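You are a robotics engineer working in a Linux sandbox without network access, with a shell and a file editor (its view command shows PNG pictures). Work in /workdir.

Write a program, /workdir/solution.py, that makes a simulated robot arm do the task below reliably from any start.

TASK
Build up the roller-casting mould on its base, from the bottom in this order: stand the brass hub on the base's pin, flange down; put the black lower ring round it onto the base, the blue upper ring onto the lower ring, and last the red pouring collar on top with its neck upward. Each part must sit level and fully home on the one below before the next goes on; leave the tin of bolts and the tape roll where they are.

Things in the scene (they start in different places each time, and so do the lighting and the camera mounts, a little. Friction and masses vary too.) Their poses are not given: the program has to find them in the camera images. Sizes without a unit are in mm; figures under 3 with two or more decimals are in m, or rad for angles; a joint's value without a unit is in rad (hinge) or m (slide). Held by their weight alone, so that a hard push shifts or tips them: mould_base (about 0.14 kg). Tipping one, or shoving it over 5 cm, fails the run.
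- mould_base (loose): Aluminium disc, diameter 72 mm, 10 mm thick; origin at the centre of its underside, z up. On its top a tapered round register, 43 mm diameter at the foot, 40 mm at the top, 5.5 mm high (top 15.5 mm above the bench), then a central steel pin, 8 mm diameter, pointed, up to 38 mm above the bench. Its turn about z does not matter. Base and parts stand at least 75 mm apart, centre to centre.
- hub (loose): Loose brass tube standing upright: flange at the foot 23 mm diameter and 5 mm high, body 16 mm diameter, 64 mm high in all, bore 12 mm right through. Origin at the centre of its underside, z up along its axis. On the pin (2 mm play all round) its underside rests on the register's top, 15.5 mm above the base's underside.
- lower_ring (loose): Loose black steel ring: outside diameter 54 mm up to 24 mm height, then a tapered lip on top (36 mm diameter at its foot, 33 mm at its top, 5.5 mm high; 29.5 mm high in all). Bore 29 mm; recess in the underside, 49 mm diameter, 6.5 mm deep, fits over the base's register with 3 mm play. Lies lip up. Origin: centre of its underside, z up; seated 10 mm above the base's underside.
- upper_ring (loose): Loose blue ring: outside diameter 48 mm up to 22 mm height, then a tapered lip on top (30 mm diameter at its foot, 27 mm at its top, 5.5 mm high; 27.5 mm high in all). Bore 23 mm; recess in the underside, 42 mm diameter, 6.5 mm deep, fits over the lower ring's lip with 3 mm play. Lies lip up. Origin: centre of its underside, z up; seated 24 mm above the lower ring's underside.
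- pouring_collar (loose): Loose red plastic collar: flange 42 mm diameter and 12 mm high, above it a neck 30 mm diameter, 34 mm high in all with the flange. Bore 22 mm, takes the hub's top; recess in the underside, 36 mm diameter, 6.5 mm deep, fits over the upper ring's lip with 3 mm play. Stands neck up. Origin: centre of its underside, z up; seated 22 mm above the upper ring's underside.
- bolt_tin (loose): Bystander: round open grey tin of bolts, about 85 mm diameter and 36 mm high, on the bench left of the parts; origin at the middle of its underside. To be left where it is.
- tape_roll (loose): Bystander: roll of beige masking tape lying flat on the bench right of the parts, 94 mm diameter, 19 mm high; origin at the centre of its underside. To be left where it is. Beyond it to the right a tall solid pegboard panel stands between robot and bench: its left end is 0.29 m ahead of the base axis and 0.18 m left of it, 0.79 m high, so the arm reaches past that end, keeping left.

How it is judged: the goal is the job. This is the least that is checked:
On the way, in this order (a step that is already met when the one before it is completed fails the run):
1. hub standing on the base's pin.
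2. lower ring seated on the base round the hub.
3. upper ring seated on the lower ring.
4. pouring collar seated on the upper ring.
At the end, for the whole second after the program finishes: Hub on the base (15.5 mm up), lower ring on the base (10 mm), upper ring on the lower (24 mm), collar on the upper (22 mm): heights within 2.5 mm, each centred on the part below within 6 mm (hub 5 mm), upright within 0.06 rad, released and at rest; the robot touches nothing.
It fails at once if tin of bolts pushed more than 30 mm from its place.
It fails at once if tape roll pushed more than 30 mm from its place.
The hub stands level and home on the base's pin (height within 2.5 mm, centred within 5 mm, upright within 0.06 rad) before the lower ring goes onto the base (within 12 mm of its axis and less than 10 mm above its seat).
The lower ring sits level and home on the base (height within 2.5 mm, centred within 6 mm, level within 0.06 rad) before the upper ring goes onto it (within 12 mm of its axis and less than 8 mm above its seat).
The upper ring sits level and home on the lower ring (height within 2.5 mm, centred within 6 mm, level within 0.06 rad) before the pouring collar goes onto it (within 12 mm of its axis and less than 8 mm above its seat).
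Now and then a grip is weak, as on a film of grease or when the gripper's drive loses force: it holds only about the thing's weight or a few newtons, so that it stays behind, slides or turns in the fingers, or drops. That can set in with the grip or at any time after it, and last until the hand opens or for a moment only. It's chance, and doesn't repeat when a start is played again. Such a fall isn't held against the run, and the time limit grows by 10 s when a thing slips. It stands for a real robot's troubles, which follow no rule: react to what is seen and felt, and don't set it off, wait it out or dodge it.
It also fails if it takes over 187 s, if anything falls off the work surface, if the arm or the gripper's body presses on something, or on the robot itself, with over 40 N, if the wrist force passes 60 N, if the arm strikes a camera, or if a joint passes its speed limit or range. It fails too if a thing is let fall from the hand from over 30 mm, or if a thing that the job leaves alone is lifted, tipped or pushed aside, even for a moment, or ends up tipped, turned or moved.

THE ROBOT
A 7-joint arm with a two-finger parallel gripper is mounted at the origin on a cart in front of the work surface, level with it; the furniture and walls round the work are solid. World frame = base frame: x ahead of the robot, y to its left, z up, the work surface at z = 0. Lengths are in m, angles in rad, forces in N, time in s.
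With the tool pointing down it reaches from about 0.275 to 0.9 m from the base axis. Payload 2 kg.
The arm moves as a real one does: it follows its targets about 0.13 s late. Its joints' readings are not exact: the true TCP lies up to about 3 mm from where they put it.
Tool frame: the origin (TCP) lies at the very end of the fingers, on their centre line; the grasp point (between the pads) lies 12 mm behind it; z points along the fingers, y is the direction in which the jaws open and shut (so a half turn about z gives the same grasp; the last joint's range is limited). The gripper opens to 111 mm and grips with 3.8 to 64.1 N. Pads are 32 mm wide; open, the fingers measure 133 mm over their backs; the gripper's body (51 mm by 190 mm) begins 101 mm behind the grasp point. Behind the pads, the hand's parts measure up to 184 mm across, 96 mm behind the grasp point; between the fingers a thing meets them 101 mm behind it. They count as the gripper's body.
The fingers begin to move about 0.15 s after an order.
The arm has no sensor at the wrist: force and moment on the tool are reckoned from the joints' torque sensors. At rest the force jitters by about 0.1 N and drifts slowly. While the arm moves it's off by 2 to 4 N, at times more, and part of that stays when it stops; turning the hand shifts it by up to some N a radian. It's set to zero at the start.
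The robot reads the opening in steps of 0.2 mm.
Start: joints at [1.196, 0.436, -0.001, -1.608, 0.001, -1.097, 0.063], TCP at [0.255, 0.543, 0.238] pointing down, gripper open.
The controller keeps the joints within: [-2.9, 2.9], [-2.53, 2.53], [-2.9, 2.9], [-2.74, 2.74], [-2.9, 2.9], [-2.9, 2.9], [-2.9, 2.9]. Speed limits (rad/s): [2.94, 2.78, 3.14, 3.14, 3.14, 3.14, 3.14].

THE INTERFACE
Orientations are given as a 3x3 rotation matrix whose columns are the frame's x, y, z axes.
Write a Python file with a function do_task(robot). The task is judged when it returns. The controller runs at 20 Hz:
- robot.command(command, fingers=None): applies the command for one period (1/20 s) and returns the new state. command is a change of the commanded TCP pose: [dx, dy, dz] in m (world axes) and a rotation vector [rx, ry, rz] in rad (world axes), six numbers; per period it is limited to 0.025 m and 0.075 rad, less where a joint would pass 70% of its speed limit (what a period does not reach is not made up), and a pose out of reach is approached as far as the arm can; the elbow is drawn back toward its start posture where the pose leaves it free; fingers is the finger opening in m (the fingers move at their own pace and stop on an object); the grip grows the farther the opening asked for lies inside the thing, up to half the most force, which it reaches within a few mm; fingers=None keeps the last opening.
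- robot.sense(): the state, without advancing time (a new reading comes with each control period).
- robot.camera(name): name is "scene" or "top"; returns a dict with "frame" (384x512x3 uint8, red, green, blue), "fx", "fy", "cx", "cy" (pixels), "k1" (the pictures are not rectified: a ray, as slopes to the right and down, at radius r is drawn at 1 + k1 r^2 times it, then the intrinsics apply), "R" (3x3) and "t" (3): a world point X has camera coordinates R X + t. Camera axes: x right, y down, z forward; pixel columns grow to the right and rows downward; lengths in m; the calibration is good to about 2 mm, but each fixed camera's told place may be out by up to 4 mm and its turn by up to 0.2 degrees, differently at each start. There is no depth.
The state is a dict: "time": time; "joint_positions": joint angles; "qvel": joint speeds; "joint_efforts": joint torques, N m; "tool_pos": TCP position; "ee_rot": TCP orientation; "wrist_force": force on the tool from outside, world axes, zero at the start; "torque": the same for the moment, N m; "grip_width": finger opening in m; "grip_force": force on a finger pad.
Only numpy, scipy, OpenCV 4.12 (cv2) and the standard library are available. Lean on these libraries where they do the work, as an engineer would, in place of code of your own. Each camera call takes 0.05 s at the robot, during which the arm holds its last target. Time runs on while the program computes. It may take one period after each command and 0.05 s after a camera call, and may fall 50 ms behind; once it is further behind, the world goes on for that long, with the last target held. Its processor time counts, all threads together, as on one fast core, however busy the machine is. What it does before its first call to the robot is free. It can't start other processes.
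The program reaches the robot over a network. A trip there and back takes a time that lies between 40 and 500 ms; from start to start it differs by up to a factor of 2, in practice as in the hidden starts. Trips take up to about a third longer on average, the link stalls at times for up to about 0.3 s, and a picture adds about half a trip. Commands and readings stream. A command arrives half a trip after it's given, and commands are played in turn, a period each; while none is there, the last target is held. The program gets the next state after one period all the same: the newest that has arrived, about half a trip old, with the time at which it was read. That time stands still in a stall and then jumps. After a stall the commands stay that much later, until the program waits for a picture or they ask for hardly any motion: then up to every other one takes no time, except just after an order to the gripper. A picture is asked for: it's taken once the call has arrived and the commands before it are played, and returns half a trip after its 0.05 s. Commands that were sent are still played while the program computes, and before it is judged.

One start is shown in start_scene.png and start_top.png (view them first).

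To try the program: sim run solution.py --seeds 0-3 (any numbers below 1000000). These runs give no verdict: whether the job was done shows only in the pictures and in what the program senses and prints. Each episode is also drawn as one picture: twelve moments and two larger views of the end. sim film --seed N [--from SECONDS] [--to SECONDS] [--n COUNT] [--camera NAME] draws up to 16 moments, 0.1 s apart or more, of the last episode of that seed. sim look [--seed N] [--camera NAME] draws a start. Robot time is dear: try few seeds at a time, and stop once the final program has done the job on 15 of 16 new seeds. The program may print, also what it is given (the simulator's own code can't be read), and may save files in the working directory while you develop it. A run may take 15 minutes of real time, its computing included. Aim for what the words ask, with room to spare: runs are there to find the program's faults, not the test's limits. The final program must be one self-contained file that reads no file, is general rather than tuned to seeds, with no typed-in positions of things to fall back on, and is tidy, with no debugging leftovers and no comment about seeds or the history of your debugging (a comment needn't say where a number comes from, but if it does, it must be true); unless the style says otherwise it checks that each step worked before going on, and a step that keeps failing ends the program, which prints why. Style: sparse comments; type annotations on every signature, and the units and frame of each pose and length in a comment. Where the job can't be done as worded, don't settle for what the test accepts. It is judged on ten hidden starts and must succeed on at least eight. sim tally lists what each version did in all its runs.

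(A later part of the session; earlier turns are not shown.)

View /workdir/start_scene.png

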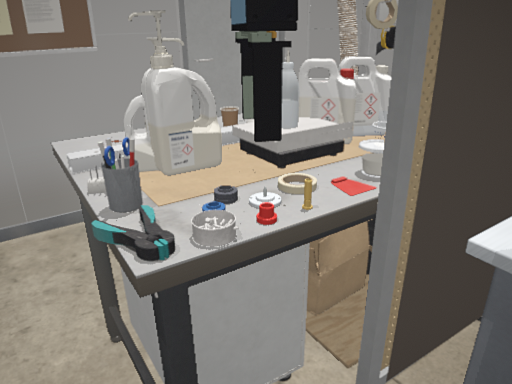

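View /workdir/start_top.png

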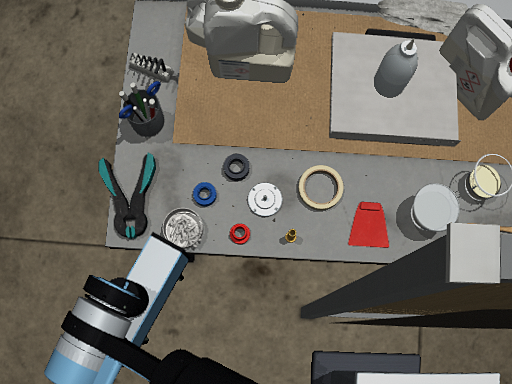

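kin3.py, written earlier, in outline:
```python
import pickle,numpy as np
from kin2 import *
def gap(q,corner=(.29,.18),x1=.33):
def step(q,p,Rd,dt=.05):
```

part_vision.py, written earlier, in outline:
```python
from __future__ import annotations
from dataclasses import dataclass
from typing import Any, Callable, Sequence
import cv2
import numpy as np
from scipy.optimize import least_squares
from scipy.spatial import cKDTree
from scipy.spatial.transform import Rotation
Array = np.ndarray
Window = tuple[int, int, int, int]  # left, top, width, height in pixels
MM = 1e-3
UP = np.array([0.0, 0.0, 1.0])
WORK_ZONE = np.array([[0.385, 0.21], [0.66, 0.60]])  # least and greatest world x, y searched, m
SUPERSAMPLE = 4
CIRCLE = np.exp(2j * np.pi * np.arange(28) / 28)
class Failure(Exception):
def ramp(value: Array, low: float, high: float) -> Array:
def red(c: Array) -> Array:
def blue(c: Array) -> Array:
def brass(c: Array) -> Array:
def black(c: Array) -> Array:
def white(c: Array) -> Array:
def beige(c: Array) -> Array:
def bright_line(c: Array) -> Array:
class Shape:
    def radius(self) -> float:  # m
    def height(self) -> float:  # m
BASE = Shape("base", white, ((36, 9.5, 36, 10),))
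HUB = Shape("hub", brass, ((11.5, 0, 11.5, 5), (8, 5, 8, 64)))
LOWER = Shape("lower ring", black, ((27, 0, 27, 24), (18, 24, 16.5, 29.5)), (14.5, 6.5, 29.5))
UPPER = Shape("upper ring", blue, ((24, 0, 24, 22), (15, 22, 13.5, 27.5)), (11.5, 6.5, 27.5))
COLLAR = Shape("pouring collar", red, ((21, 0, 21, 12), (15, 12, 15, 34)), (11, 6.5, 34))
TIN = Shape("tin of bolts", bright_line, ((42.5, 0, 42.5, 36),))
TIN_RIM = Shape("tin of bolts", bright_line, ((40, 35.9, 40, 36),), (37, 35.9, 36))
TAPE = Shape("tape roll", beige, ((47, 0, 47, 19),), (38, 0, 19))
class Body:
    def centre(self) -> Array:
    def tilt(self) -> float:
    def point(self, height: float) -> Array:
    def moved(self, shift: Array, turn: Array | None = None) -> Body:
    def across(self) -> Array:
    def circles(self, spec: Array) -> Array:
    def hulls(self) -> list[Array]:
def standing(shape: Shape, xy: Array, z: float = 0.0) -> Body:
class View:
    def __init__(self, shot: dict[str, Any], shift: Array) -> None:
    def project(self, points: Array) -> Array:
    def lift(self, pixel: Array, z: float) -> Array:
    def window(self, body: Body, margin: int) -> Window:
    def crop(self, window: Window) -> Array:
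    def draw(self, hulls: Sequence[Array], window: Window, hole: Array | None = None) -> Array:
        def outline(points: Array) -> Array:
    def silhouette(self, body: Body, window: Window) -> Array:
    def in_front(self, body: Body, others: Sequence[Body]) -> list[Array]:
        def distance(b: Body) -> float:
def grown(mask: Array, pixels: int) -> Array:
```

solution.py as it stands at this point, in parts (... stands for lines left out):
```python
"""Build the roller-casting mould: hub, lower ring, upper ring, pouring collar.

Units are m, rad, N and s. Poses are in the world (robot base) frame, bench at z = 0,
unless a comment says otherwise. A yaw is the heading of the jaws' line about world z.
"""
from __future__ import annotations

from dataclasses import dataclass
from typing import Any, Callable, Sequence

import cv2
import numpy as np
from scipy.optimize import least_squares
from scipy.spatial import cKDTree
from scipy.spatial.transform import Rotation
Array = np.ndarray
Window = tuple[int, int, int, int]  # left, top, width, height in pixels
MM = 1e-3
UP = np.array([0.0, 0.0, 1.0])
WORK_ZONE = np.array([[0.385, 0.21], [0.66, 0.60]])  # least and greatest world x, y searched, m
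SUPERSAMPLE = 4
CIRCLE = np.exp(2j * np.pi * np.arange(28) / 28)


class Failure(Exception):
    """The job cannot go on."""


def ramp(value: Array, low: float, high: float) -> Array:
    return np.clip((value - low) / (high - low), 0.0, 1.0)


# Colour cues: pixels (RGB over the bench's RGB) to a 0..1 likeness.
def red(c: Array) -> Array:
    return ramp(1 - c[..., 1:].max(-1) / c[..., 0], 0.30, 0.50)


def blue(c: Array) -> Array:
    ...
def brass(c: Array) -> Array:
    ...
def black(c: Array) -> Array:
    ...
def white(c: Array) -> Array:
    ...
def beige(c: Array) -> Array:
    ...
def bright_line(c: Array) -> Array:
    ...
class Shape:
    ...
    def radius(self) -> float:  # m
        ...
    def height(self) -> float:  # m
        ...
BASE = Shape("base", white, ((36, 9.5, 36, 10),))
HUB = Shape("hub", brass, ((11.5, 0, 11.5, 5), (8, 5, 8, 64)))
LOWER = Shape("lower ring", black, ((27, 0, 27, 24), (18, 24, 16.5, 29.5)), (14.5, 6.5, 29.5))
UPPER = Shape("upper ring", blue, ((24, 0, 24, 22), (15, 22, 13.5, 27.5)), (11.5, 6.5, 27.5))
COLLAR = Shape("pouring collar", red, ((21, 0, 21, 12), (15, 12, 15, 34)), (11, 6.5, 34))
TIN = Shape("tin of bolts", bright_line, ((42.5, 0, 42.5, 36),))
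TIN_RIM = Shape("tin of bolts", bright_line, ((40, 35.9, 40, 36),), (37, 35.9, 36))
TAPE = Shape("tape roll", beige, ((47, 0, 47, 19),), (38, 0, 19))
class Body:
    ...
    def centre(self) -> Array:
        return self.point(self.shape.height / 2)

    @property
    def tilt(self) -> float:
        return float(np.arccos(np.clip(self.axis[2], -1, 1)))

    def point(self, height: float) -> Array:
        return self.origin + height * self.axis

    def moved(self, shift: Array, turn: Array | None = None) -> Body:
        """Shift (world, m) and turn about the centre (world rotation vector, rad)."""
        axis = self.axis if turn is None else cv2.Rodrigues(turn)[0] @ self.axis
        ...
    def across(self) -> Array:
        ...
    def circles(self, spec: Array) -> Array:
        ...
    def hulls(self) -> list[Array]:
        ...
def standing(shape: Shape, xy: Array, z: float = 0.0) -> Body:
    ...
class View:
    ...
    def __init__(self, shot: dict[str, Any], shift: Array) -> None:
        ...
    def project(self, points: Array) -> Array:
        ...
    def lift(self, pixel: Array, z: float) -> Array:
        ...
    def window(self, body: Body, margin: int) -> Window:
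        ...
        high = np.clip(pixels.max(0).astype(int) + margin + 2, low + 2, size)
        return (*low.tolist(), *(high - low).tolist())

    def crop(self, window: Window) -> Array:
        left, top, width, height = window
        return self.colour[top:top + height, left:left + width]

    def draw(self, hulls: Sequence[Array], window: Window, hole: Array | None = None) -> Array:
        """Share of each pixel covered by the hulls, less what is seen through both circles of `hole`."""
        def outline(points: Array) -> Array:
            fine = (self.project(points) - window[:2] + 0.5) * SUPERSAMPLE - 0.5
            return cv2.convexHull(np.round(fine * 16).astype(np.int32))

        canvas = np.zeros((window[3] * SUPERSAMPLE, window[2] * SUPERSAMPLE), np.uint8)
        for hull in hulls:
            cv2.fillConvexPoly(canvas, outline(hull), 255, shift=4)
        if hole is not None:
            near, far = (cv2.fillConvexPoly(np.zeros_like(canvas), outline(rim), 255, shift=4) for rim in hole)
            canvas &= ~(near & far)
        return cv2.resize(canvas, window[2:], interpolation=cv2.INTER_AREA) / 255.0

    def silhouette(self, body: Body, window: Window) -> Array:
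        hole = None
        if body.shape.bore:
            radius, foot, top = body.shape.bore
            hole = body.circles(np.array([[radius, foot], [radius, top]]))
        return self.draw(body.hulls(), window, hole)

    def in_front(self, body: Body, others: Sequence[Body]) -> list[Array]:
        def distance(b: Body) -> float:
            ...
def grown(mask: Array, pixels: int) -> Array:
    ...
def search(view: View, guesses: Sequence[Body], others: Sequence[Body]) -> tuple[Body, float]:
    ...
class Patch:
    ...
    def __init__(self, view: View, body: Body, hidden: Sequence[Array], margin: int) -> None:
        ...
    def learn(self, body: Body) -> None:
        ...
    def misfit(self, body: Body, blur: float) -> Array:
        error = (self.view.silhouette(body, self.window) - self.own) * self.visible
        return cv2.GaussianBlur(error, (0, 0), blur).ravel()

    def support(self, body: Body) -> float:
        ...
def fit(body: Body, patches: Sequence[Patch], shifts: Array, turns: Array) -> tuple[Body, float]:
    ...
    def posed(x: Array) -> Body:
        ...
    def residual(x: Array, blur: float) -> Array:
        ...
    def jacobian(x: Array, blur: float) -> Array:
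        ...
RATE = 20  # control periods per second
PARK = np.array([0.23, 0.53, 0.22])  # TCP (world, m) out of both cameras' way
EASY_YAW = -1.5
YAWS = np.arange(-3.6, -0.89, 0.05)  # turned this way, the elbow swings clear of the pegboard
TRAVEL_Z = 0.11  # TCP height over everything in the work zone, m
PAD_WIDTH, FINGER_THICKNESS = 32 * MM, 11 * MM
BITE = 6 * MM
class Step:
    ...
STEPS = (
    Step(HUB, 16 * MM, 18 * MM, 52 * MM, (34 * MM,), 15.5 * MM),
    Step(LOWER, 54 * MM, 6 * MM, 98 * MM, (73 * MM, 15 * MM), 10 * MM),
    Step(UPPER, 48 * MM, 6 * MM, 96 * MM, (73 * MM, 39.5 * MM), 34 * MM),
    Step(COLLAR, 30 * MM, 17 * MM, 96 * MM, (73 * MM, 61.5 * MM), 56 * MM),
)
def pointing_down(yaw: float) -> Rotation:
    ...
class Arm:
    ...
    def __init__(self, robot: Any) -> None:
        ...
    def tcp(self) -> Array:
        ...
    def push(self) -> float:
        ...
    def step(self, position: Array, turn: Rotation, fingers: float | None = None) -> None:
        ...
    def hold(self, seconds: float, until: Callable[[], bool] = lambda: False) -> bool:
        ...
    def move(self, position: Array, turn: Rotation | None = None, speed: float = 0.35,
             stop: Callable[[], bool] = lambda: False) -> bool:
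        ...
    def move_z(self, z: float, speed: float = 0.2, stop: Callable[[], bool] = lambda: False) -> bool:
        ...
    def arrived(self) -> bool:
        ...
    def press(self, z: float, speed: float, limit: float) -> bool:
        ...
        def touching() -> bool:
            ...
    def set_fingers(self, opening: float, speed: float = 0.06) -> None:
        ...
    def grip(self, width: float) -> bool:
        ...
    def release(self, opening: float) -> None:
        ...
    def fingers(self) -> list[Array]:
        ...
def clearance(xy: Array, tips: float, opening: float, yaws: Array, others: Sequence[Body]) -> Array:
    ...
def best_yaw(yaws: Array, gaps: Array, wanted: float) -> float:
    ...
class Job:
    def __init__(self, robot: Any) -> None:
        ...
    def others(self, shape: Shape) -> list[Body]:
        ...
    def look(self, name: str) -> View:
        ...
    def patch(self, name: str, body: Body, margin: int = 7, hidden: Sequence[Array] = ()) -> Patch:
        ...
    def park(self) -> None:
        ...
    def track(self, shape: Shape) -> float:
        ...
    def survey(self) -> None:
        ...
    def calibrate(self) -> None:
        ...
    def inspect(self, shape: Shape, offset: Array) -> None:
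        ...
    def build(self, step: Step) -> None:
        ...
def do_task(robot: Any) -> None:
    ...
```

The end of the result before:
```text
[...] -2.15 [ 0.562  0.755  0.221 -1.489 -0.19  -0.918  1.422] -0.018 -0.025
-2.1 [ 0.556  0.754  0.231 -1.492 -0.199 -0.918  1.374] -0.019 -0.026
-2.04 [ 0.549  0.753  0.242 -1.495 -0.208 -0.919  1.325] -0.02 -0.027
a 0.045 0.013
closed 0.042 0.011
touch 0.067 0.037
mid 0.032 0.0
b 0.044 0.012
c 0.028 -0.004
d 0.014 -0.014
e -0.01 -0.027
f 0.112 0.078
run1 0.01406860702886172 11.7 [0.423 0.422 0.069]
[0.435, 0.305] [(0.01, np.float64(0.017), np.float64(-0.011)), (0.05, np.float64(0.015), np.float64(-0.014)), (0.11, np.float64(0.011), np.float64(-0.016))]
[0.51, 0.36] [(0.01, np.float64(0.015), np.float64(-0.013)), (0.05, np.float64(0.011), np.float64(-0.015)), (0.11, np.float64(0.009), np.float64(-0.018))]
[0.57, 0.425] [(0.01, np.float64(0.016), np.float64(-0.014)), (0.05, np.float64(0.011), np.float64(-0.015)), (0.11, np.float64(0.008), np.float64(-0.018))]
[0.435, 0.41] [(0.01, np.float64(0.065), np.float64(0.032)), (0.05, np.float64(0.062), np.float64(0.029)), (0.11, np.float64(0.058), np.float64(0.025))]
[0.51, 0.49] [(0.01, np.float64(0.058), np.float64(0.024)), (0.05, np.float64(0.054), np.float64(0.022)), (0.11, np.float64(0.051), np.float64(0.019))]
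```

```bash
cd /workdir; cat > kin4.py <<'E'
from kin3 import *
def lean(yaw,t):
    j=np.array([np.cos(yaw),np.sin(yaw),0]); return Ro.from_rotvec(j*t).as_matrix()@down(yaw)
for xy in([.435,.305],[.51,.36],[.57,.425]):
  print(xy)
  for t in(-.1,.1,.15,.2):
    print(t,[(yaw,int(gap(q)*1e3),int(gap(q,V)*1e3)) for yaw in(-1,-1.3,-1.6,-2,-2.5,-3,-3.4,-3.7) for q in [steady(xy+[.11],lean(yaw,t))]])
print(lean(-2.5,.15))
E
python3 kin4.py
```

```text
[0.435, 0.305]
-0.1 [(-1, 8, -18), (-1.3, 0, -24), (-1.6, -7, -27), (-2, -12, -27), (-2.5, -15, -27), (-3, -12, -27), (-3.4, -6, -27), (-3.7, -1, -24)]
0.1 [(-1, 14, -13), (-1.3, 25, -4), (-1.6, 34, 1), (-2, 41, 9), (-2.5, 43, 10), (-3, 39, 5), (-3.4, 30, -1), (-3.7, 20, -8)]
0.15 [(-1, 16, -11), (-1.3, 33, 0), (-1.6, 47, 14), (-2, 59, 27), (-2.5, 60, 27), (-3, 53, 20), (-3.4, 39, 7), (-3.7, 25, -5)]
0.2 [(-1, 18, -9), (-1.3, 41, 8), (-1.6, 60, 27), (-2, 77, 44), (-2.5, 78, 44), (-3, 66, 33), (-3.4, 48, 15), (-3.7, 29, -2)]
[0.51, 0.36]
-0.1 [(-1, 1, -21), (-1.3, -5, -25), (-1.6, -10, -27), (-2, -15, -27), (-2.5, -17, -27), (-3, -13, -27), (-3.4, -7, -27), (-3.7, -2, -27)]
0.1 [(-1, 12, -15), (-1.3, 22, -5), (-1.6, 31, 0), (-2, 39, 6), (-2.5, 41, 8), (-3, 35, 2), (-3.4, 26, -3), (-3.7, 14, -12)]
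0.15 [(-1, 14, -12), (-1.3, 30, -1), (-1.6, 43, 10), (-2, 55, 22), (-2.5, 58, 24), (-3, 48, 15), (-3.4, 33, 0), (-3.7, 18, -10)]
0.2 [(-1, 15, -11), (-1.3, 37, 4), (-1.6, 56, 23), (-2, 72, 39), (-2.5, 74, 41), (-3, 60, 27), (-3.4, 40, 7), (-3.7, 21, -8)]
[0.57, 0.425]
-0.1 [(-1, 0, -23), (-1.3, -7, -27), (-1.6, -12, -27), (-2, -17, -25), (-2.5, -17, -26), (-3, -12, -26), (-3.4, -5, -27), (-3.7, 0, -23)]
0.1 [(-1, 16, -11), (-1.3, 26, -3), (-1.6, 33, 1), (-2, 40, 7), (-2.5, 40, 8), (-3, 33, 1), (-3.4, 22, -6), (-3.7, 11, -14)]
0.15 [(-1, 20, -7), (-1.3, 35, 2), (-1.6, 47, 14), (-2, 56, 24), (-2.5, 56, 23), (-3, 44, 12), (-3.4, 28, 0), (-3.7, 12, -12)]
0.2 [(-1, 24, -6), (-1.3, 45, 11), (-1.6, 61, 28), (-2, 73, 41), (-2.5, 72, 39), (-3, 55, 22), (-3.4, 35, 1), (-3.7, 18, -11)]
[[ 0.592 -0.801  0.089]
 [-0.792 -0.598 -0.12 ]
 [ 0.149  0.    -0.989]]
```

```bash
cd /workdir; cat > rp.py <<'E'
import pickle,sys,numpy as np,cv2,importlib
M=importlib.import_module(sys.argv[2] if len(sys.argv)>2 else 'solution')
L=pickle.load(open(sys.argv[1],'rb'))
class R:
    i=0
    def nxt(s,k):
        if s.i>=len(L) or L[s.i][0]!=k: raise StopIteration
        s.i+=1; return L[s.i-1][2]
    def sense(s): return s.nxt('sense')
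    def command(s,c,f=None): return s.nxt('cmd')
    def camera(s,n): return s.nxt('cam')
tiles=[];f0=M.fit
def fit(body,patches,*a,**k):
    out=f0(body,patches,*a,**k)
    for p in patches:
        if len(patches)==1 and p.view.place[2]>1 and len(sys.argv)<4: continue
        l,t,w,h=p.window;K=5
        im=cv2.resize(p.view.shot['frame'][t:t+h,l:l+w,::-1],None,fx=K,fy=K,interpolation=cv2.INTER_CUBIC)
        ow=cv2.resize((np.dstack([p.own,p.own,np.where(p.visible,p.own,.6)])*255).astype(np.uint8),None,fx=K,fy=K,interpolation=0)
        for b,c in((body,(255,0,255)),(out[0],(0,255,0))):
            for H in b.hulls():
                q=cv2.convexHull((((p.view.project(H)-(l,t)+.5)*K-.5)*16).astype(np.int32))
                for I in(ow,im)[:1+(b is not body)]: cv2.polylines(I,[q],True,c,1,cv2.LINE_AA,4)
        T=np.zeros((300,500,3),np.uint8);x=np.hstack([im,ow])[:300,:500];T[:x.shape[0],:x.shape[1]]=x;tiles.append(T)
    return out
M.fit=fit
try: M.do_task(R())
except StopIteration: print('diverged')
tiles+=[tiles[0]*0]*(-len(tiles)%4)
cv2.imwrite('z.png',np.vstack([np.hstack(tiles[i:i+4]) for i in range(0,len(tiles),4)]))
E
python3 rp.py data/run_219648_1292.pkl | tail -3
```

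View /workdir/z.png

```text
  ledge False [-0.59 -0.93] -0.3
  seat False 1.7 -1.15 -0.5
  placed [ -0.9  -1.5 -28. ] 0.003 0.93 base moved [-0.  -0.1]
```

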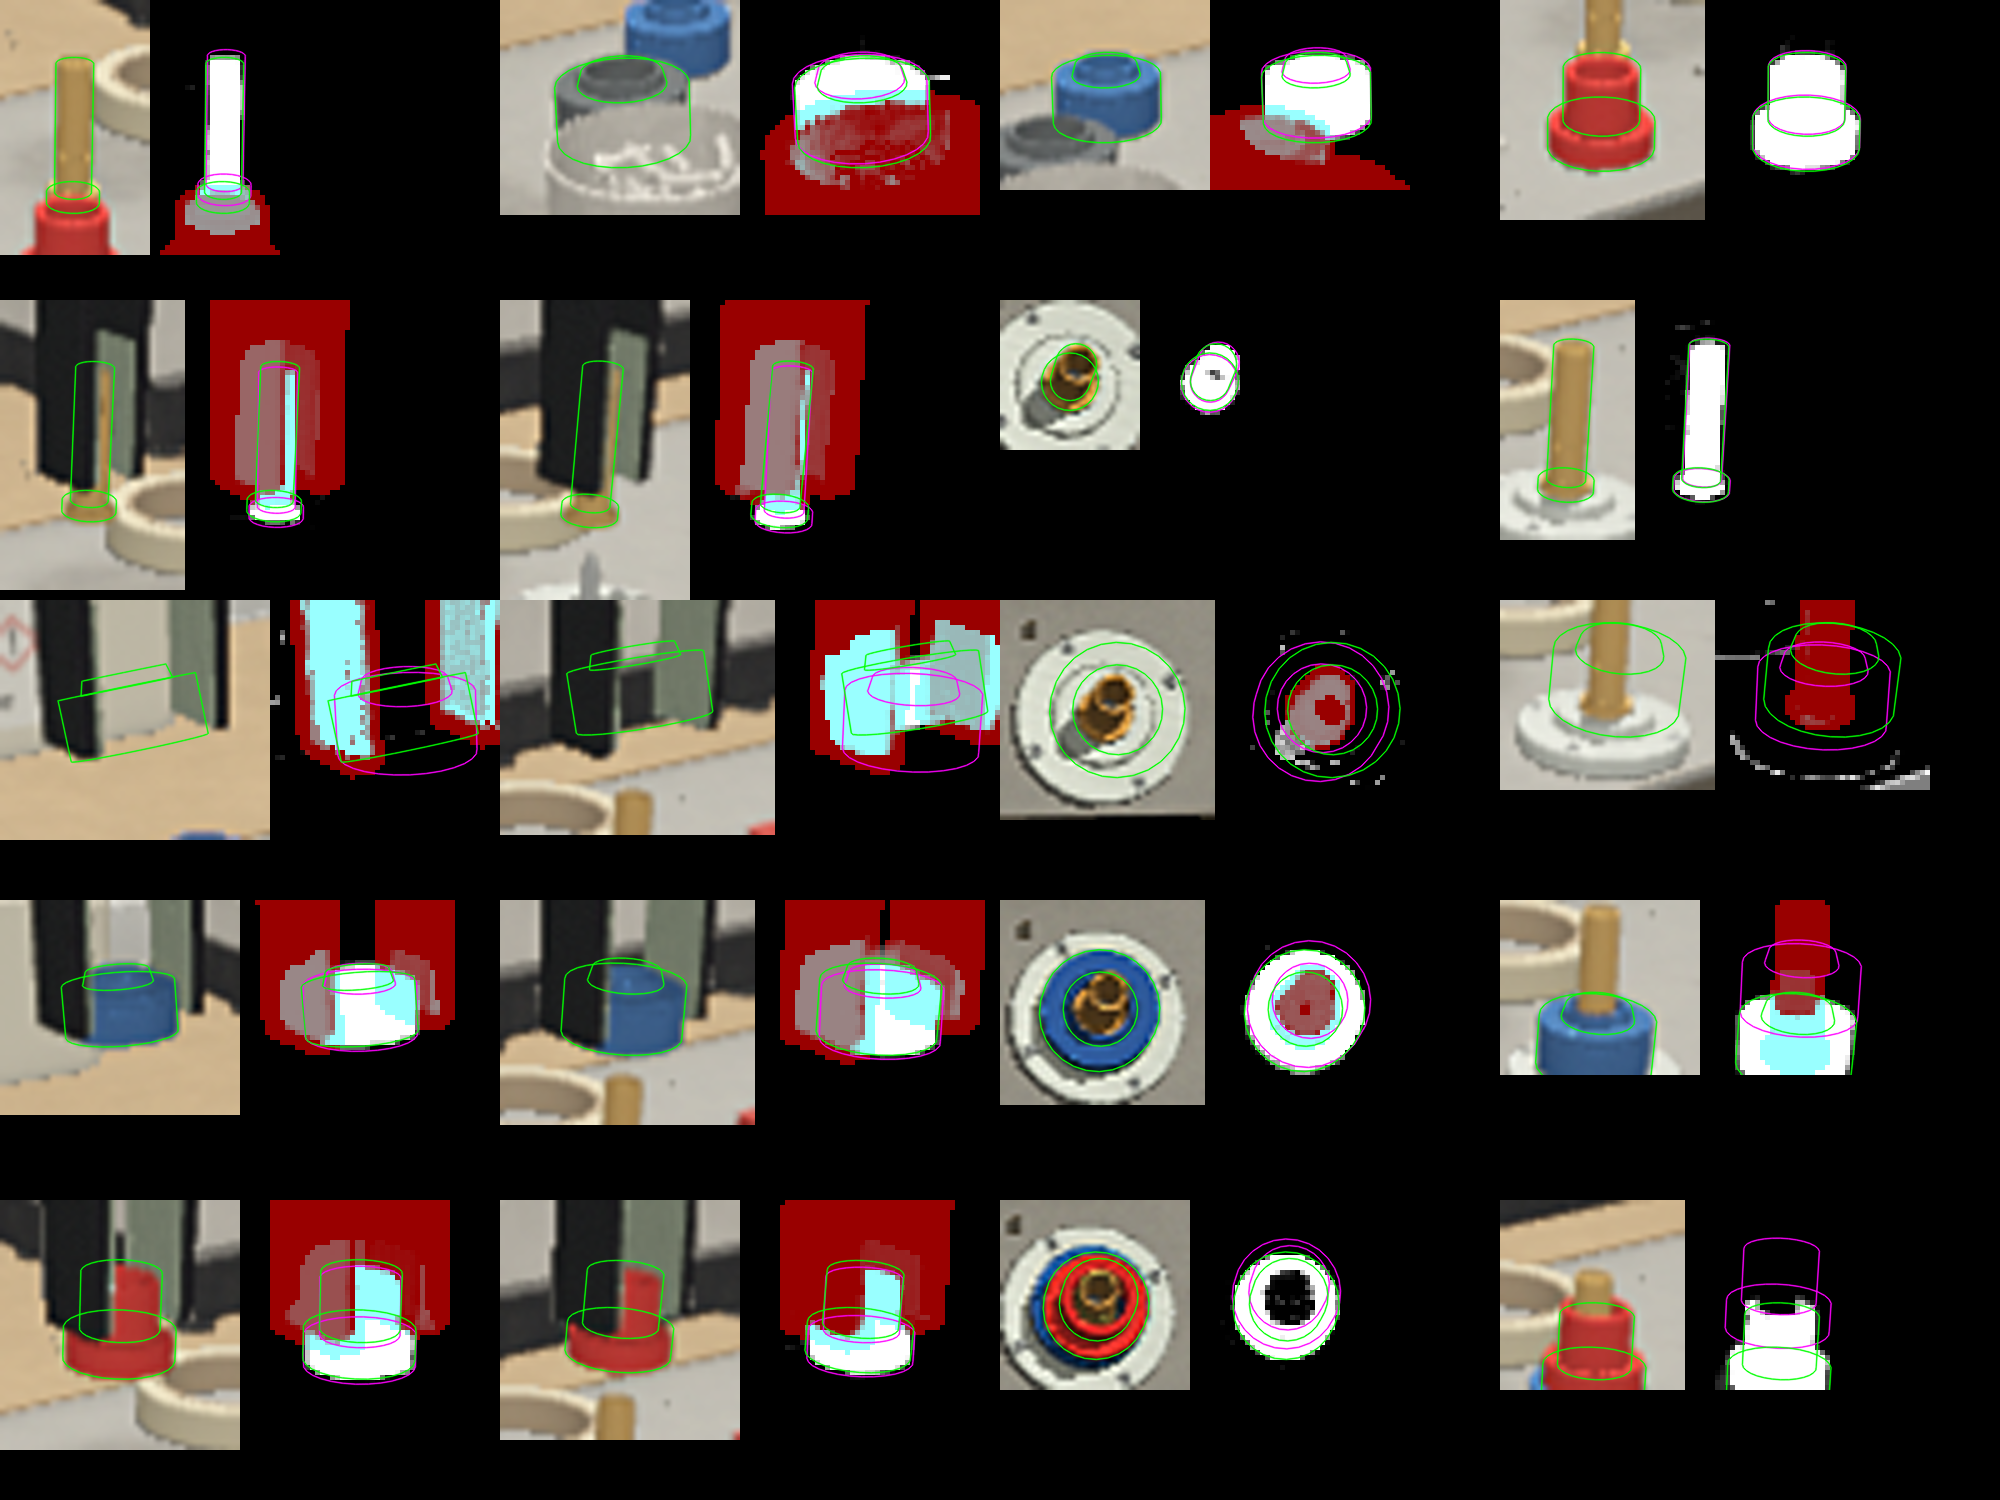

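```bash
cd /workdir; cat > bias.py <<'E'
import pickle,glob,collections
from part_vision import *
np.set_printoptions(precision=2,suppress=True,linewidth=200)
R=collections.defaultdict(list);E=[]
for f in sorted(glob.glob('data/start*.pkl')):
    d=pickle.load(open(f,'rb')); top=View(d['top'],np.zeros(3)); sc=View(d['scene'],np.zeros(3)); B=[]
    for sh in (TAPE,COLLAR,UPPER,HUB,LOWER,BASE,TIN_RIM):
        b,s=search(top,[standing(sh,WORK_ZONE.mean(0))],B)
        if sh is TIN_RIM: b=standing(TIN,b.origin)
        else: b,sup=fit(b,[Patch(top,b,[],7)],np.eye(3)[:2]*.01,[])
        B.append(b)
    e=[]
    for b in B[1:5]:
        p=Patch(sc,b,sc.in_front(b,[o for o in B if o is not b]),9); b2,_=fit(b,[p],sc.rotation[:2]*.01,[]); e.append(sc.rotation[:2]@(b2.origin-b.origin)*1e3)
        m=sc.silhouette(b2,p.window)
        if (m*~p.visible).sum()/m.sum()>.03: continue
        cols=m.sum(0)>.6*m.sum(0).max(); rows=m.sum(1)>.6*m.sum(1).max()
        cols&=~grown(~cols[None],1)[0]; rows&=~grown(~rows[None],1)[0]
        R[b.shape.name].append([(p.own-m).sum(0)[cols].mean(),(p.own-m).sum(1)[rows].mean()])
    E.append(e-np.mean(e,0))
for k,v in R.items(): print(k,len(v),'height,width excess px',np.mean(v,0),np.std(v,0))
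print(np.mean(E,0),np.std(E,0))
E
python3 bias.py
```

```text
pouring collar 6 height,width excess px [-1.06 -0.96] [0.47 0.34]
hub 5 height,width excess px [-1.17 -1.  ] [0.46 0.22]
upper ring 3 height,width excess px [-0.79 -0.75] [0.12 0.11]
lower ring 5 height,width excess px [-0.89 -0.19] [0.31 0.74]
[[-0.05 -0.38]
 [ 0.15 -0.06]
 [-0.1   0.34]
 [-0.    0.11]] [[0.26 0.7 ]
 [0.6  0.4 ]
 [0.39 0.84]
 [0.57 0.5 ]]
```

```bash
cd /workdir; python3 - <<'E'
s=open('part_vision.py').read()
s=s.replace('''window: Window, hole: Array | None = None) -> Array:
        """Share of each pixel covered by the hulls, less what is seen through both circles of `hole`."""''','''window: Window, hole: Array | None = None, inset: bool = False) -> Array:
        """Share of each pixel covered by the hulls, less what is seen through both circles of `hole`.

        `inset` trims half a pixel off the edges: parts look that much smaller than they are drawn.
        """''')
s=s.replace('''            canvas &= ~(near & far)
''','''            canvas &= ~(near & far)
        if inset:
            canvas = cv2.erode(canvas, cv2.getStructuringElement(cv2.MORPH_ELLIPSE, (SUPERSAMPLE + 1,) * 2))
''')
s=s.replace("def silhouette(self, body: Body, window: Window) -> Array:","def silhouette(self, body: Body, window: Window, inset: bool = False) -> Array:")
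s=s.replace("return self.draw(body.hulls(), window, hole)","return self.draw(body.hulls(), window, hole, inset)")
s=s.replace("error = (self.view.silhouette(body, self.window) - self.own)","error = (self.view.silhouette(body, self.window, inset=True) - self.own)")
s=s.replace('''    def point(self, height''','''    @property
    def lowest(self) -> float:
        return float(np.vstack(self.hulls())[:, 2].min())

    def point(self, height''')
s=s.replace("from dataclasses import dataclass","from dataclasses import dataclass, replace")
s=s.replace('''class Failure(Exception):
    """The job cannot go on."""
''','''class Failure(Exception):
    """The job cannot go on."""


class Retry(Exception):
    """This try came to nothing; the hand is empty."""
''')
open('part_vision.py','w').write(s)
E
sed -i 's/m=sc.silhouette(b2,p.window)/m=sc.silhouette(b2,p.window,True)/' bias.py; python3 bias.py
cat > part_task.py <<'E'


RATE = 20  # control periods per second
TRIES = 5  # per part
TRAVEL_Z = 0.11  # TCP height that clears everything in the work zone, m
PAD_WIDTH, FINGER_THICKNESS = 32 * MM, 11 * MM
WRIST_BEHIND = 0.355  # from the TCP back to the wrist, m
PANEL_END = np.array([0.29, 0.18])  # world x, y, m
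AWAY_FROM_PANEL = np.array([-0.68, 0.74])  # the world x, y direction in which the wrist draws the forearm off it
LEAN = 0.18  # about the jaws' line, so that the wrist keeps left of the part
YAW = -1.6  # shows the scene camera both the part and any turn of it in the fingers
YAWS = np.arange(-3.35, -1.29, 0.05)
BITE = 6 * MM  # how far inside the part the fingers are asked to go
FIRM = 20.0  # least pad force of a sound grip, N
LEAD = 2.5 * MM  # how far the command may run ahead of the reading near a contact; bounds the force


@dataclass(frozen=True)
class Step:
    """How a part is handled. Lengths in m; carry, ledge and seat are heights of its underside in the world."""
    shape: Shape
    width: float  # of the section gripped
    tips: float  # TCP above its underside
    hold: float  # how far it can slide before it leaves the fingers
    carry: float
    ledge: float  # where it would first catch if it were off centre
    seat: float


STEPS = (
    Step(HUB, 16 * MM, 18 * MM, 46 * MM, 52 * MM, 38 * MM, 15.5 * MM),
    Step(LOWER, 54 * MM, 8 * MM, 16 * MM, 97 * MM, 73 * MM, 10 * MM),
    Step(UPPER, 48 * MM, 8 * MM, 14 * MM, 95 * MM, 73 * MM, 34 * MM),
    Step(COLLAR, 30 * MM, 19 * MM, 15 * MM, 96 * MM, 73 * MM, 56 * MM),
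)


@dataclass(frozen=True, eq=False)
class Hand:
    """A TCP pose: world position (m), yaw, and lean from straight down about the jaws' line (rad)."""
    position: Array
    yaw: float
    lean: float = LEAN

    @property
    def turn(self) -> Rotation:
        return Rotation.from_euler("xyz", [np.pi, -self.lean, self.yaw + np.pi / 2])

    def at(self, z: float) -> Hand:
        return replace(self, position=np.r_[self.position[:2], z])

    def to_tool(self, body: Body) -> Body:
        return Body(body.shape, *self.turn.inv().apply([body.origin - self.position, body.axis]))

    def to_world(self, held: Body) -> Body:
        return Body(held.shape, self.position + self.turn.apply(held.origin), self.turn.apply(held.axis))

    def boxes(self, opening: float) -> Array:
        """Least and greatest corner (tool frame, m) of each finger and of the gripper's body."""
        x, y = PAD_WIDTH / 2, opening / 2
        return np.array([[[-x, y, -0.11], [x, y + FINGER_THICKNESS, 0]],
                         [[-x, -y - FINGER_THICKNESS, -0.11], [x, -y, 0]],
                         [[-0.026, -0.095, -0.25], [0.026, 0.095, -0.108]]])

    def near_finger(self, opening: float, eye: Array) -> Array:
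        """World corners (m), with a margin, of the finger nearer to the world point `eye`."""
        box = self.boxes(opening)[int(self.turn.inv().apply(eye - self.position)[1] < 0)]
        box += [[-MM, 0, 0], [MM, 0, 2 * MM]]
        return self.position + self.turn.apply(np.stack(np.meshgrid(*box.T), -1).reshape(-1, 3))

    def room(self, opening: float, obstacles: Array) -> float:
        """Least gap (m) to the obstacle points (world, m); the gap to the pegboard counts a quarter."""
        local = self.turn.inv().apply(obstacles - self.position)[:, None]
        low, high = self.boxes(opening).swapaxes(0, 1)
        gap = np.linalg.norm(local - np.clip(local, low, high), axis=-1).min()
        wrist = self.position + self.turn.apply([0, 0, -WRIST_BEHIND])
        return float(min(gap, (AWAY_FROM_PANEL @ (wrist[:2] - PANEL_END) + 0.02) / 4))


PARK = Hand(np.array([0.23, 0.53, 0.22]), YAW, 0.0)  # out of both cameras' way


def obstacle_points(bodies: Sequence[Body]) -> Array:
    """World points (m) on the bodies' rims and below them: what a hand coming straight down must miss."""
    rims = np.vstack([hull for body in bodies for hull in body.hulls()])
    points = (rims - np.arange(0, 0.09, 0.012)[:, None, None] * UP).reshape(-1, 3)
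    return points[points[:, 2] > 0]


def best_yaw(room: Callable[[float], float], yaws: Array) -> float:
    """The yaw nearest to the usual one among those that leave the hand enough room."""
    rooms = np.array([room(yaw) for yaw in yaws])
    best = np.argmax(np.minimum(rooms, 10 * MM) - 2 * MM * np.abs(yaws - YAW))
    print("  yaw", round(yaws[best], 2), "room", round(rooms[best] * 1e3, 1))  # DEV
    if rooms[best] < 1 * MM:
        raise Failure("there is no room for the fingers")
    return float(yaws[best])


def never() -> bool:
    return False


class Arm:
    """Streams smooth moves and keeps track of the commanded pose. Readings lag it by the link's delay."""

    def __init__(self, robot: Any) -> None:
        self.robot = robot
        self.state = robot.sense()
        self.opening = float(self.state["grip_width"])
        self.turn = Rotation.from_matrix(self.state["ee_rot"])
        jaws = self.turn.apply([0, 1, 0])
        self.hand = Hand(np.array(self.state["tool_pos"]), float(np.arctan2(jaws[1], jaws[0])), 0.0)

    @property
    def z(self) -> float:
        return float(self.state["tool_pos"][2])

    @property
    def push(self) -> float:
        return float(self.state["wrist_force"][2])

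    def weak(self) -> bool:
        return bool(self.state["grip_force"] < FIRM)

    def empty(self) -> bool:
        return bool(self.state["grip_width"] < self.opening + 1.5 * MM)

    def step(self, hand: Hand, fingers: float | None = None) -> None:
        turn = hand.turn
        change = np.r_[hand.position - self.hand.position, (turn * self.turn.inv()).as_rotvec()]
        self.state = self.robot.command(change, fingers)
        self.hand, self.turn = hand, turn
        if fingers is not None:
            self.opening = fingers

    def wait(self, seconds: float, until: Callable[[], bool] = never) -> None:
        for _ in range(round(seconds * RATE)):
            if until():
                return
            self.step(self.hand)

    def move(self, goal: Hand, speed: float = 0.35, stop: Callable[[], bool] = never) -> None:
        """Go in a straight line, at up to `speed` (m/s)."""
        start = self.hand
        shift, yaw, lean = goal.position - start.position, goal.yaw - start.yaw, goal.lean - start.lean
        distance = float(np.linalg.norm(shift))
        seconds = max(1.6 * distance / speed, np.sqrt(1.25 * distance / speed), 1.25 * np.hypot(yaw, 2 * lean))
        for share in (1 - np.cos(np.linspace(0, np.pi, int(seconds * RATE) + 2)[1:])) / 2:
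            if stop():
                return
            self.step(Hand(start.position + share * shift, start.yaw + share * yaw, start.lean + share * lean))

    def descend(self, z: float, creep_from: float, stop: Callable[[], bool] = never) -> bool:
        """Lower the TCP to z, slowly below `creep_from` (world, m); say whether it was pushed back on the way."""
        rest = self.push

        def halted() -> bool:
            return self.push - rest > 5.5 or stop()

        if self.hand.position[2] > creep_from:
            self.move(self.hand.at(max(creep_from, z)), 0.1, halted)
        for _ in range(20 * RATE):
            if halted() or self.z < z + 0.7 * MM:
                break
            now = self.hand.position[2]
            self.step(self.hand.at(min(now, max(z, self.z - LEAD, now - 0.5 * MM))))
        touched = self.push - rest > 5.5
        if touched:
            self.step(self.hand.at(max(self.hand.position[2], self.z - 0.5 * MM)))
        return touched

    def set_fingers(self, opening: float, speed: float) -> None:
        for value in np.linspace(self.opening, opening, int(abs(opening - self.opening) / speed * RATE) + 2)[1:]:
            self.step(self.hand, float(value))

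    def grip(self, width: float) -> bool:
        """Close gently on something `width` (m) across; say whether it is between the fingers."""
        self.set_fingers(width - BITE, 0.04)
        self.wait(1.4, lambda: not self.weak())
        self.wait(0.15)
        return bool(abs(self.state["grip_width"] - width) < 3 * MM)

    def release(self, opening: float) -> None:
        self.set_fingers(opening, 0.06)
        self.wait(1.5, lambda: self.state["grip_width"] > opening - 4 * MM)

    def park(self) -> None:
        self.move(self.hand.at(max(self.hand.position[2], TRAVEL_Z)), 0.3)
        self.move(PARK)


class Eyes:
    """The two cameras, and where each thing was last seen."""

    def __init__(self, arm: Arm) -> None:
        self.arm = arm
        self.shifts = {"top": np.zeros(3), "scene": np.zeros(3)}
        self.views: dict[str, View] = {}
        self.things: dict[Shape, Body] = {}

    def others(self, *shapes: Shape) -> list[Body]:
        return [body for shape, body in self.things.items() if shape not in shapes]

    def look(self, *names: str) -> None:
        for name in names:
            self.views[name] = View(self.arm.robot.camera(name), self.shifts[name])
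        self.arm.state = self.arm.robot.sense()

    def patch(self, name: str, body: Body, margin: int = 7, hidden: Sequence[Array] = ()) -> Patch:
        view = self.views[name]
        return Patch(view, body, [*view.in_front(body, self.others(body.shape)), *hidden], margin)

    def track(self, shape: Shape) -> bool:
        """Refine a standing thing's place from above; say whether it is still there."""
        body = self.things[shape]
        seen, support = fit(body, [self.patch("top", body)], np.eye(3)[:2] * 10 * MM, [])
        print("  track", shape.name, ((seen.origin - body.origin) * 1e3).round(1)[:2], round(support, 2))  # DEV
        if support > 0.4:
            self.things[shape] = seen
        return support > 0.4

    def measure(self, guess: Body) -> tuple[Body, float]:
        """Full pose from both cameras, and how well it is borne out."""
        return fit(guess, [self.patch(name, guess, 10) for name in self.views],
                   np.eye(3) * 4 * MM, guess.across() * 0.08)

    def survey(self) -> None:
        self.look("top")
        for shape in (TAPE, COLLAR, UPPER, HUB, LOWER, BASE, TIN_RIM):
            body, score = search(self.views["top"], [standing(shape, WORK_ZONE.mean(0))], self.others())
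            print(shape.name, round(score, 2), (body.origin * 1e3).round(1))  # DEV
            if score < (0.08 if shape is TIN_RIM else 0.25):
                raise Failure(f"the {shape.name} is not to be seen")
            if shape is TIN_RIM:
                self.things[TIN] = standing(TIN, body.origin)
            else:
                self.things[shape] = body
                self.track(shape)

    def register(self, shape: Shape, xy: Array) -> None:
        """Bring both cameras into the arm's frame, given that `shape` stands at world xy (m) by the arm's readings."""
        self.look("top", "scene")
        found = self.track(shape)
        shift = np.r_[xy - self.things[shape].origin[:2], 0]
        print("top shift", (shift * 1e3).round(1))  # DEV
        if not found or np.linalg.norm(shift) > 14 * MM:
            raise Failure(f"the {shape.name} is not where the fingers left it")
        self.shifts["top"] += shift
        self.views["top"].place += shift
        self.things = {key: body.moved(shift) for key, body in self.things.items()}
        errors, weights = [], []
        for step in STEPS:
            body = self.things[step.shape]
            patch = self.patch("scene", body, 9)
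            errors.append(body.origin - fit(body, [patch], patch.view.rotation[:2] * 10 * MM, [])[0].origin)
            weights.append(np.average(patch.visible, weights=patch.view.silhouette(body, patch.window)) ** 4 + 0.01)
        print("scene", (np.array(errors) @ patch.view.rotation[:2].T * 1e3).round(1).tolist(), np.round(weights, 2))  # DEV
        shift = np.average(errors, axis=0, weights=weights)
        self.shifts["scene"] += shift
        self.views["scene"].place += shift

    def in_hand(self, held: Body) -> Body:
        """Where the part (tool frame) now sits: it can slide along the pads and turn about the jaws' line."""
        self.arm.wait(0.2)
        self.look("scene")
        hand, state = self.arm.hand, self.arm.state
        body = hand.to_world(held)
        jaws = hand.turn.apply([0, 1, 0])
        finger = hand.near_finger(state["grip_width"], self.views["scene"].place)
        seen, support = fit(body, [self.patch("scene", body, 14, [finger])],
                            np.array([UP * 8 * MM, np.cross(UP, jaws) * 1.5 * MM, jaws * 0.5 * MM]), jaws * 0.05)
        print("  in hand", round(state["time"], 1), ((seen.origin - body.origin) * 1e3).round(1), round(seen.tilt, 3), round(support, 2), round(state["grip_force"], 1))  # DEV
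        return hand.to_tool(seen) if support > 0.5 else held

    def seated(self, step: Step) -> bool:
        """Whether the part sits level, centred and home; if so, note its place."""
        last = self.things[step.shape]
        self.things[step.shape] = home = standing(step.shape, self.things[BASE].origin, step.seat)
        seen, support = self.measure(home)
        error = seen.centre - home.centre
        print("  SEATED?", step.shape.name, (error * 1e3).round(1), round(seen.tilt, 3), round(support, 2))  # DEV
        good = support > 0.5 and np.linalg.norm(error[:2]) < 4.5 * MM and abs(error[2]) < 2.2 * MM and seen.tilt < 0.08
        self.things[step.shape] = standing(step.shape, seen.centre, step.seat) if good else last
        return bool(good)

    def find(self, shape: Shape) -> Body:
        """Look for a part that is not where it was put."""
        guess, score = search(self.views["top"], [standing(shape, WORK_ZONE.mean(0))], [])
        seen, support = self.measure(guess)
        print("  find", round(score, 2), (seen.origin * 1e3).round(1), round(seen.tilt, 3), round(support, 2))  # DEV
        if support < 0.6 or seen.tilt > 0.12 or abs(seen.origin[2]) > 3 * MM:
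            raise Failure(f"the {shape.name} is not standing on the bench")
        self.things[shape] = standing(shape, seen.centre)
        self.track(shape)
        return self.things[shape]


class Job:
    def __init__(self, robot: Any) -> None:
        self.arm = Arm(robot)
        self.eyes = Eyes(self.arm)

    def run(self) -> None:
        self.arm.park()
        self.eyes.survey()
        self.calibrate(STEPS[-1])
        for step in STEPS:
            self.add(step)

    def calibrate(self, step: Step) -> None:
        """Squeeze a part one way and then the other: it then stands right under the TCP, for the cameras to see."""
        arm = self.arm
        tcp = self.eyes.things[step.shape].point(step.tips)
        opening = step.width + 26 * MM
        obstacles = obstacle_points(self.eyes.others(step.shape))
        first = best_yaw(lambda yaw: min(Hand(tcp, yaw - turn).room(opening, obstacles) for turn in (0, np.pi / 2)),
                         YAWS[YAWS - np.pi / 2 >= YAWS[0]])
        arm.set_fingers(opening, np.inf)
        arm.move(Hand(tcp, first).at(TRAVEL_Z))
        for yaw in (first, first - np.pi / 2):
            arm.move(arm.hand.at(0.075))
            arm.move(replace(arm.hand, yaw=yaw))
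            if arm.descend(tcp[2], tcp[2]) or not arm.grip(step.width):
                raise Failure(f"the fingers did not close round the {step.shape.name}")
            arm.release(opening)
        arm.park()
        self.eyes.register(step.shape, tcp[:2])

    def add(self, step: Step) -> None:
        """Put one part on the mould and see that it is home."""
        arm, eyes = self.arm, self.eyes
        for attempt in range(TRIES):
            print(step.shape.name, round(arm.state["time"], 1))  # DEV
            part = eyes.things[step.shape] if attempt == 0 and eyes.track(step.shape) else eyes.find(step.shape)
            try:
                self.transfer(step, part)
            except Retry as trouble:
                print(f"The {step.shape.name} {trouble}.")
            arm.park()
            eyes.look("top", "scene")
            last = eyes.things[step.shape]
            eyes.things[step.shape] = standing(step.shape, eyes.things[BASE].origin, step.seat)
            if not eyes.track(BASE):
                raise Failure("the base is not where it was")
            eyes.things[step.shape] = last
            if eyes.seated(step):
                print(f"The {step.shape.name} is seated.")
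                return
        raise Failure(f"the {step.shape.name} is not seated after {TRIES} tries")

    def transfer(self, step: Step, part: Body) -> None:
        arm, eyes = self.arm, self.eyes
        opening = step.width + 12 * MM
        seat = standing(step.shape, eyes.things[BASE].origin, step.seat)
        at_pick = obstacle_points(eyes.others(step.shape))
        at_seat = obstacle_points(eyes.others(BASE, *(done.shape for done in STEPS[:STEPS.index(step) + 1])))
        yaw = best_yaw(lambda yaw: min(Hand(part.point(step.tips), yaw).room(opening, at_pick),
                                       Hand(seat.point(step.tips), yaw).room(opening, at_seat)), YAWS)
        pick = Hand(part.point(step.tips), yaw)
        held = self.take(step, part, pick, opening)

        def shifted(seen: Body) -> bool:
            now, meant = arm.hand.to_world(seen), arm.hand.to_world(held)
            return bool(np.linalg.norm((now.origin - meant.origin)[:2]) > 2.5 * MM or now.tilt > 0.15)

        def slide(seen: Body) -> float:
            return float(arm.turn.apply(held.origin - seen.origin)[2])

        arm.move(pick.at(step.carry + step.tips), 0.15, arm.weak)
        seen = eyes.in_hand(held)
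        if arm.weak() or shifted(seen) or slide(seen) > 4 * MM:
            self.set_down(step, seen, opening)
            raise Retry("slipped as it was lifted")
        arm.move(Hand(seat.point(step.tips), yaw).at(step.carry + step.tips), 0.2)
        seen = eyes.in_hand(held)
        if arm.empty():
            raise Retry("was dropped on the way")
        if not shifted(seen):
            creep_from = min(step.seat + step.hold + 4 * MM, step.ledge + 2 * MM + slide(seen)) + step.tips
            touched = arm.descend(max(step.ledge - 2 * MM + step.tips + max(slide(seen), 0), creep_from), creep_from, arm.empty)
            for depth in (0.6 * MM, 1.8 * MM):
                touched = touched or arm.descend(step.seat + step.tips - depth, creep_from, arm.empty)
            short = arm.z - step.tips - step.seat
            print("  down", round(arm.state["time"], 1), touched, round(short * 1e3, 2), round(arm.state["grip_force"], 1))  # DEV
            if short > 2 * MM and not arm.empty():
                seen = eyes.in_hand(held)
            if short - slide(seen) < 3 * MM or short < 2 * MM or arm.empty():
                arm.release(opening)
                return
            arm.move(arm.hand.at(step.carry + step.tips), 0.1)
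        arm.move(pick.at(step.carry + step.tips), 0.2)
        self.set_down(step, seen, opening)
        raise Retry("did not go on squarely")

    def take(self, step: Step, part: Body, pick: Hand, opening: float) -> Body:
        """Grip the part; give its pose in the tool frame."""
        arm = self.arm
        arm.set_fingers(opening, np.inf)
        arm.move(pick.at(TRAVEL_Z))
        arm.move(pick.at(part.origin[2] + step.shape.height + 15 * MM), 0.25)
        if arm.descend(pick.position[2], pick.position[2]):
            raise Retry("was in the fingers' way")
        if not arm.grip(step.width) or arm.weak():
            arm.release(opening)
            raise Retry("was not gripped firmly")
        return pick.to_tool(part)

    def set_down(self, step: Step, held: Body, opening: float) -> None:
        """Lower the part (tool frame) onto the bench below the hand and let go."""
        arm = self.arm
        z = max(arm.hand.position[2] - arm.hand.to_world(held).lowest, step.tips)
        arm.descend(z - 1.5 * MM, min(step.tips + step.hold + 4 * MM, z + 12 * MM), arm.empty)
        arm.release(opening)


def do_task(robot: Any) -> None:
    try:
        Job(robot).run()
    except Failure as failure:
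        print(f"Stopped: {failure}.")
    else:
        print("The mould is built.")
E
cat > mk.sh <<'E'
cat part_vision.py part_task.py | grep -v '# DEV$' > solution.py; cat part_vision.py part_task.py > verbose.py; cat verbose.py part_rec.py > dev.py
E
sh mk.sh; python3 -c "
from solution import *
print(Hand(np.zeros(3),-2.5,.15).turn.as_matrix().round(3))"
```

```text
pouring collar 8 height,width excess px [-0.12  0.18] [0.5  0.25]
hub 5 height,width excess px [-0.14  0.03] [0.48 0.18]
upper ring 3 height,width excess px [0.22 0.42] [0.12 0.1 ]
lower ring 5 height,width excess px [0.07 0.96] [0.32 0.71]
[[-0.13 -0.38]
 [ 0.07 -0.23]
 [-0.16  0.14]
 [ 0.22  0.46]] [[0.2  0.27]
 [0.43 0.46]
 [0.33 0.32]
 [0.4  0.46]]
[[ 0.592 -0.801  0.089]
 [-0.792 -0.598 -0.12 ]
 [ 0.149  0.    -0.989]]
```

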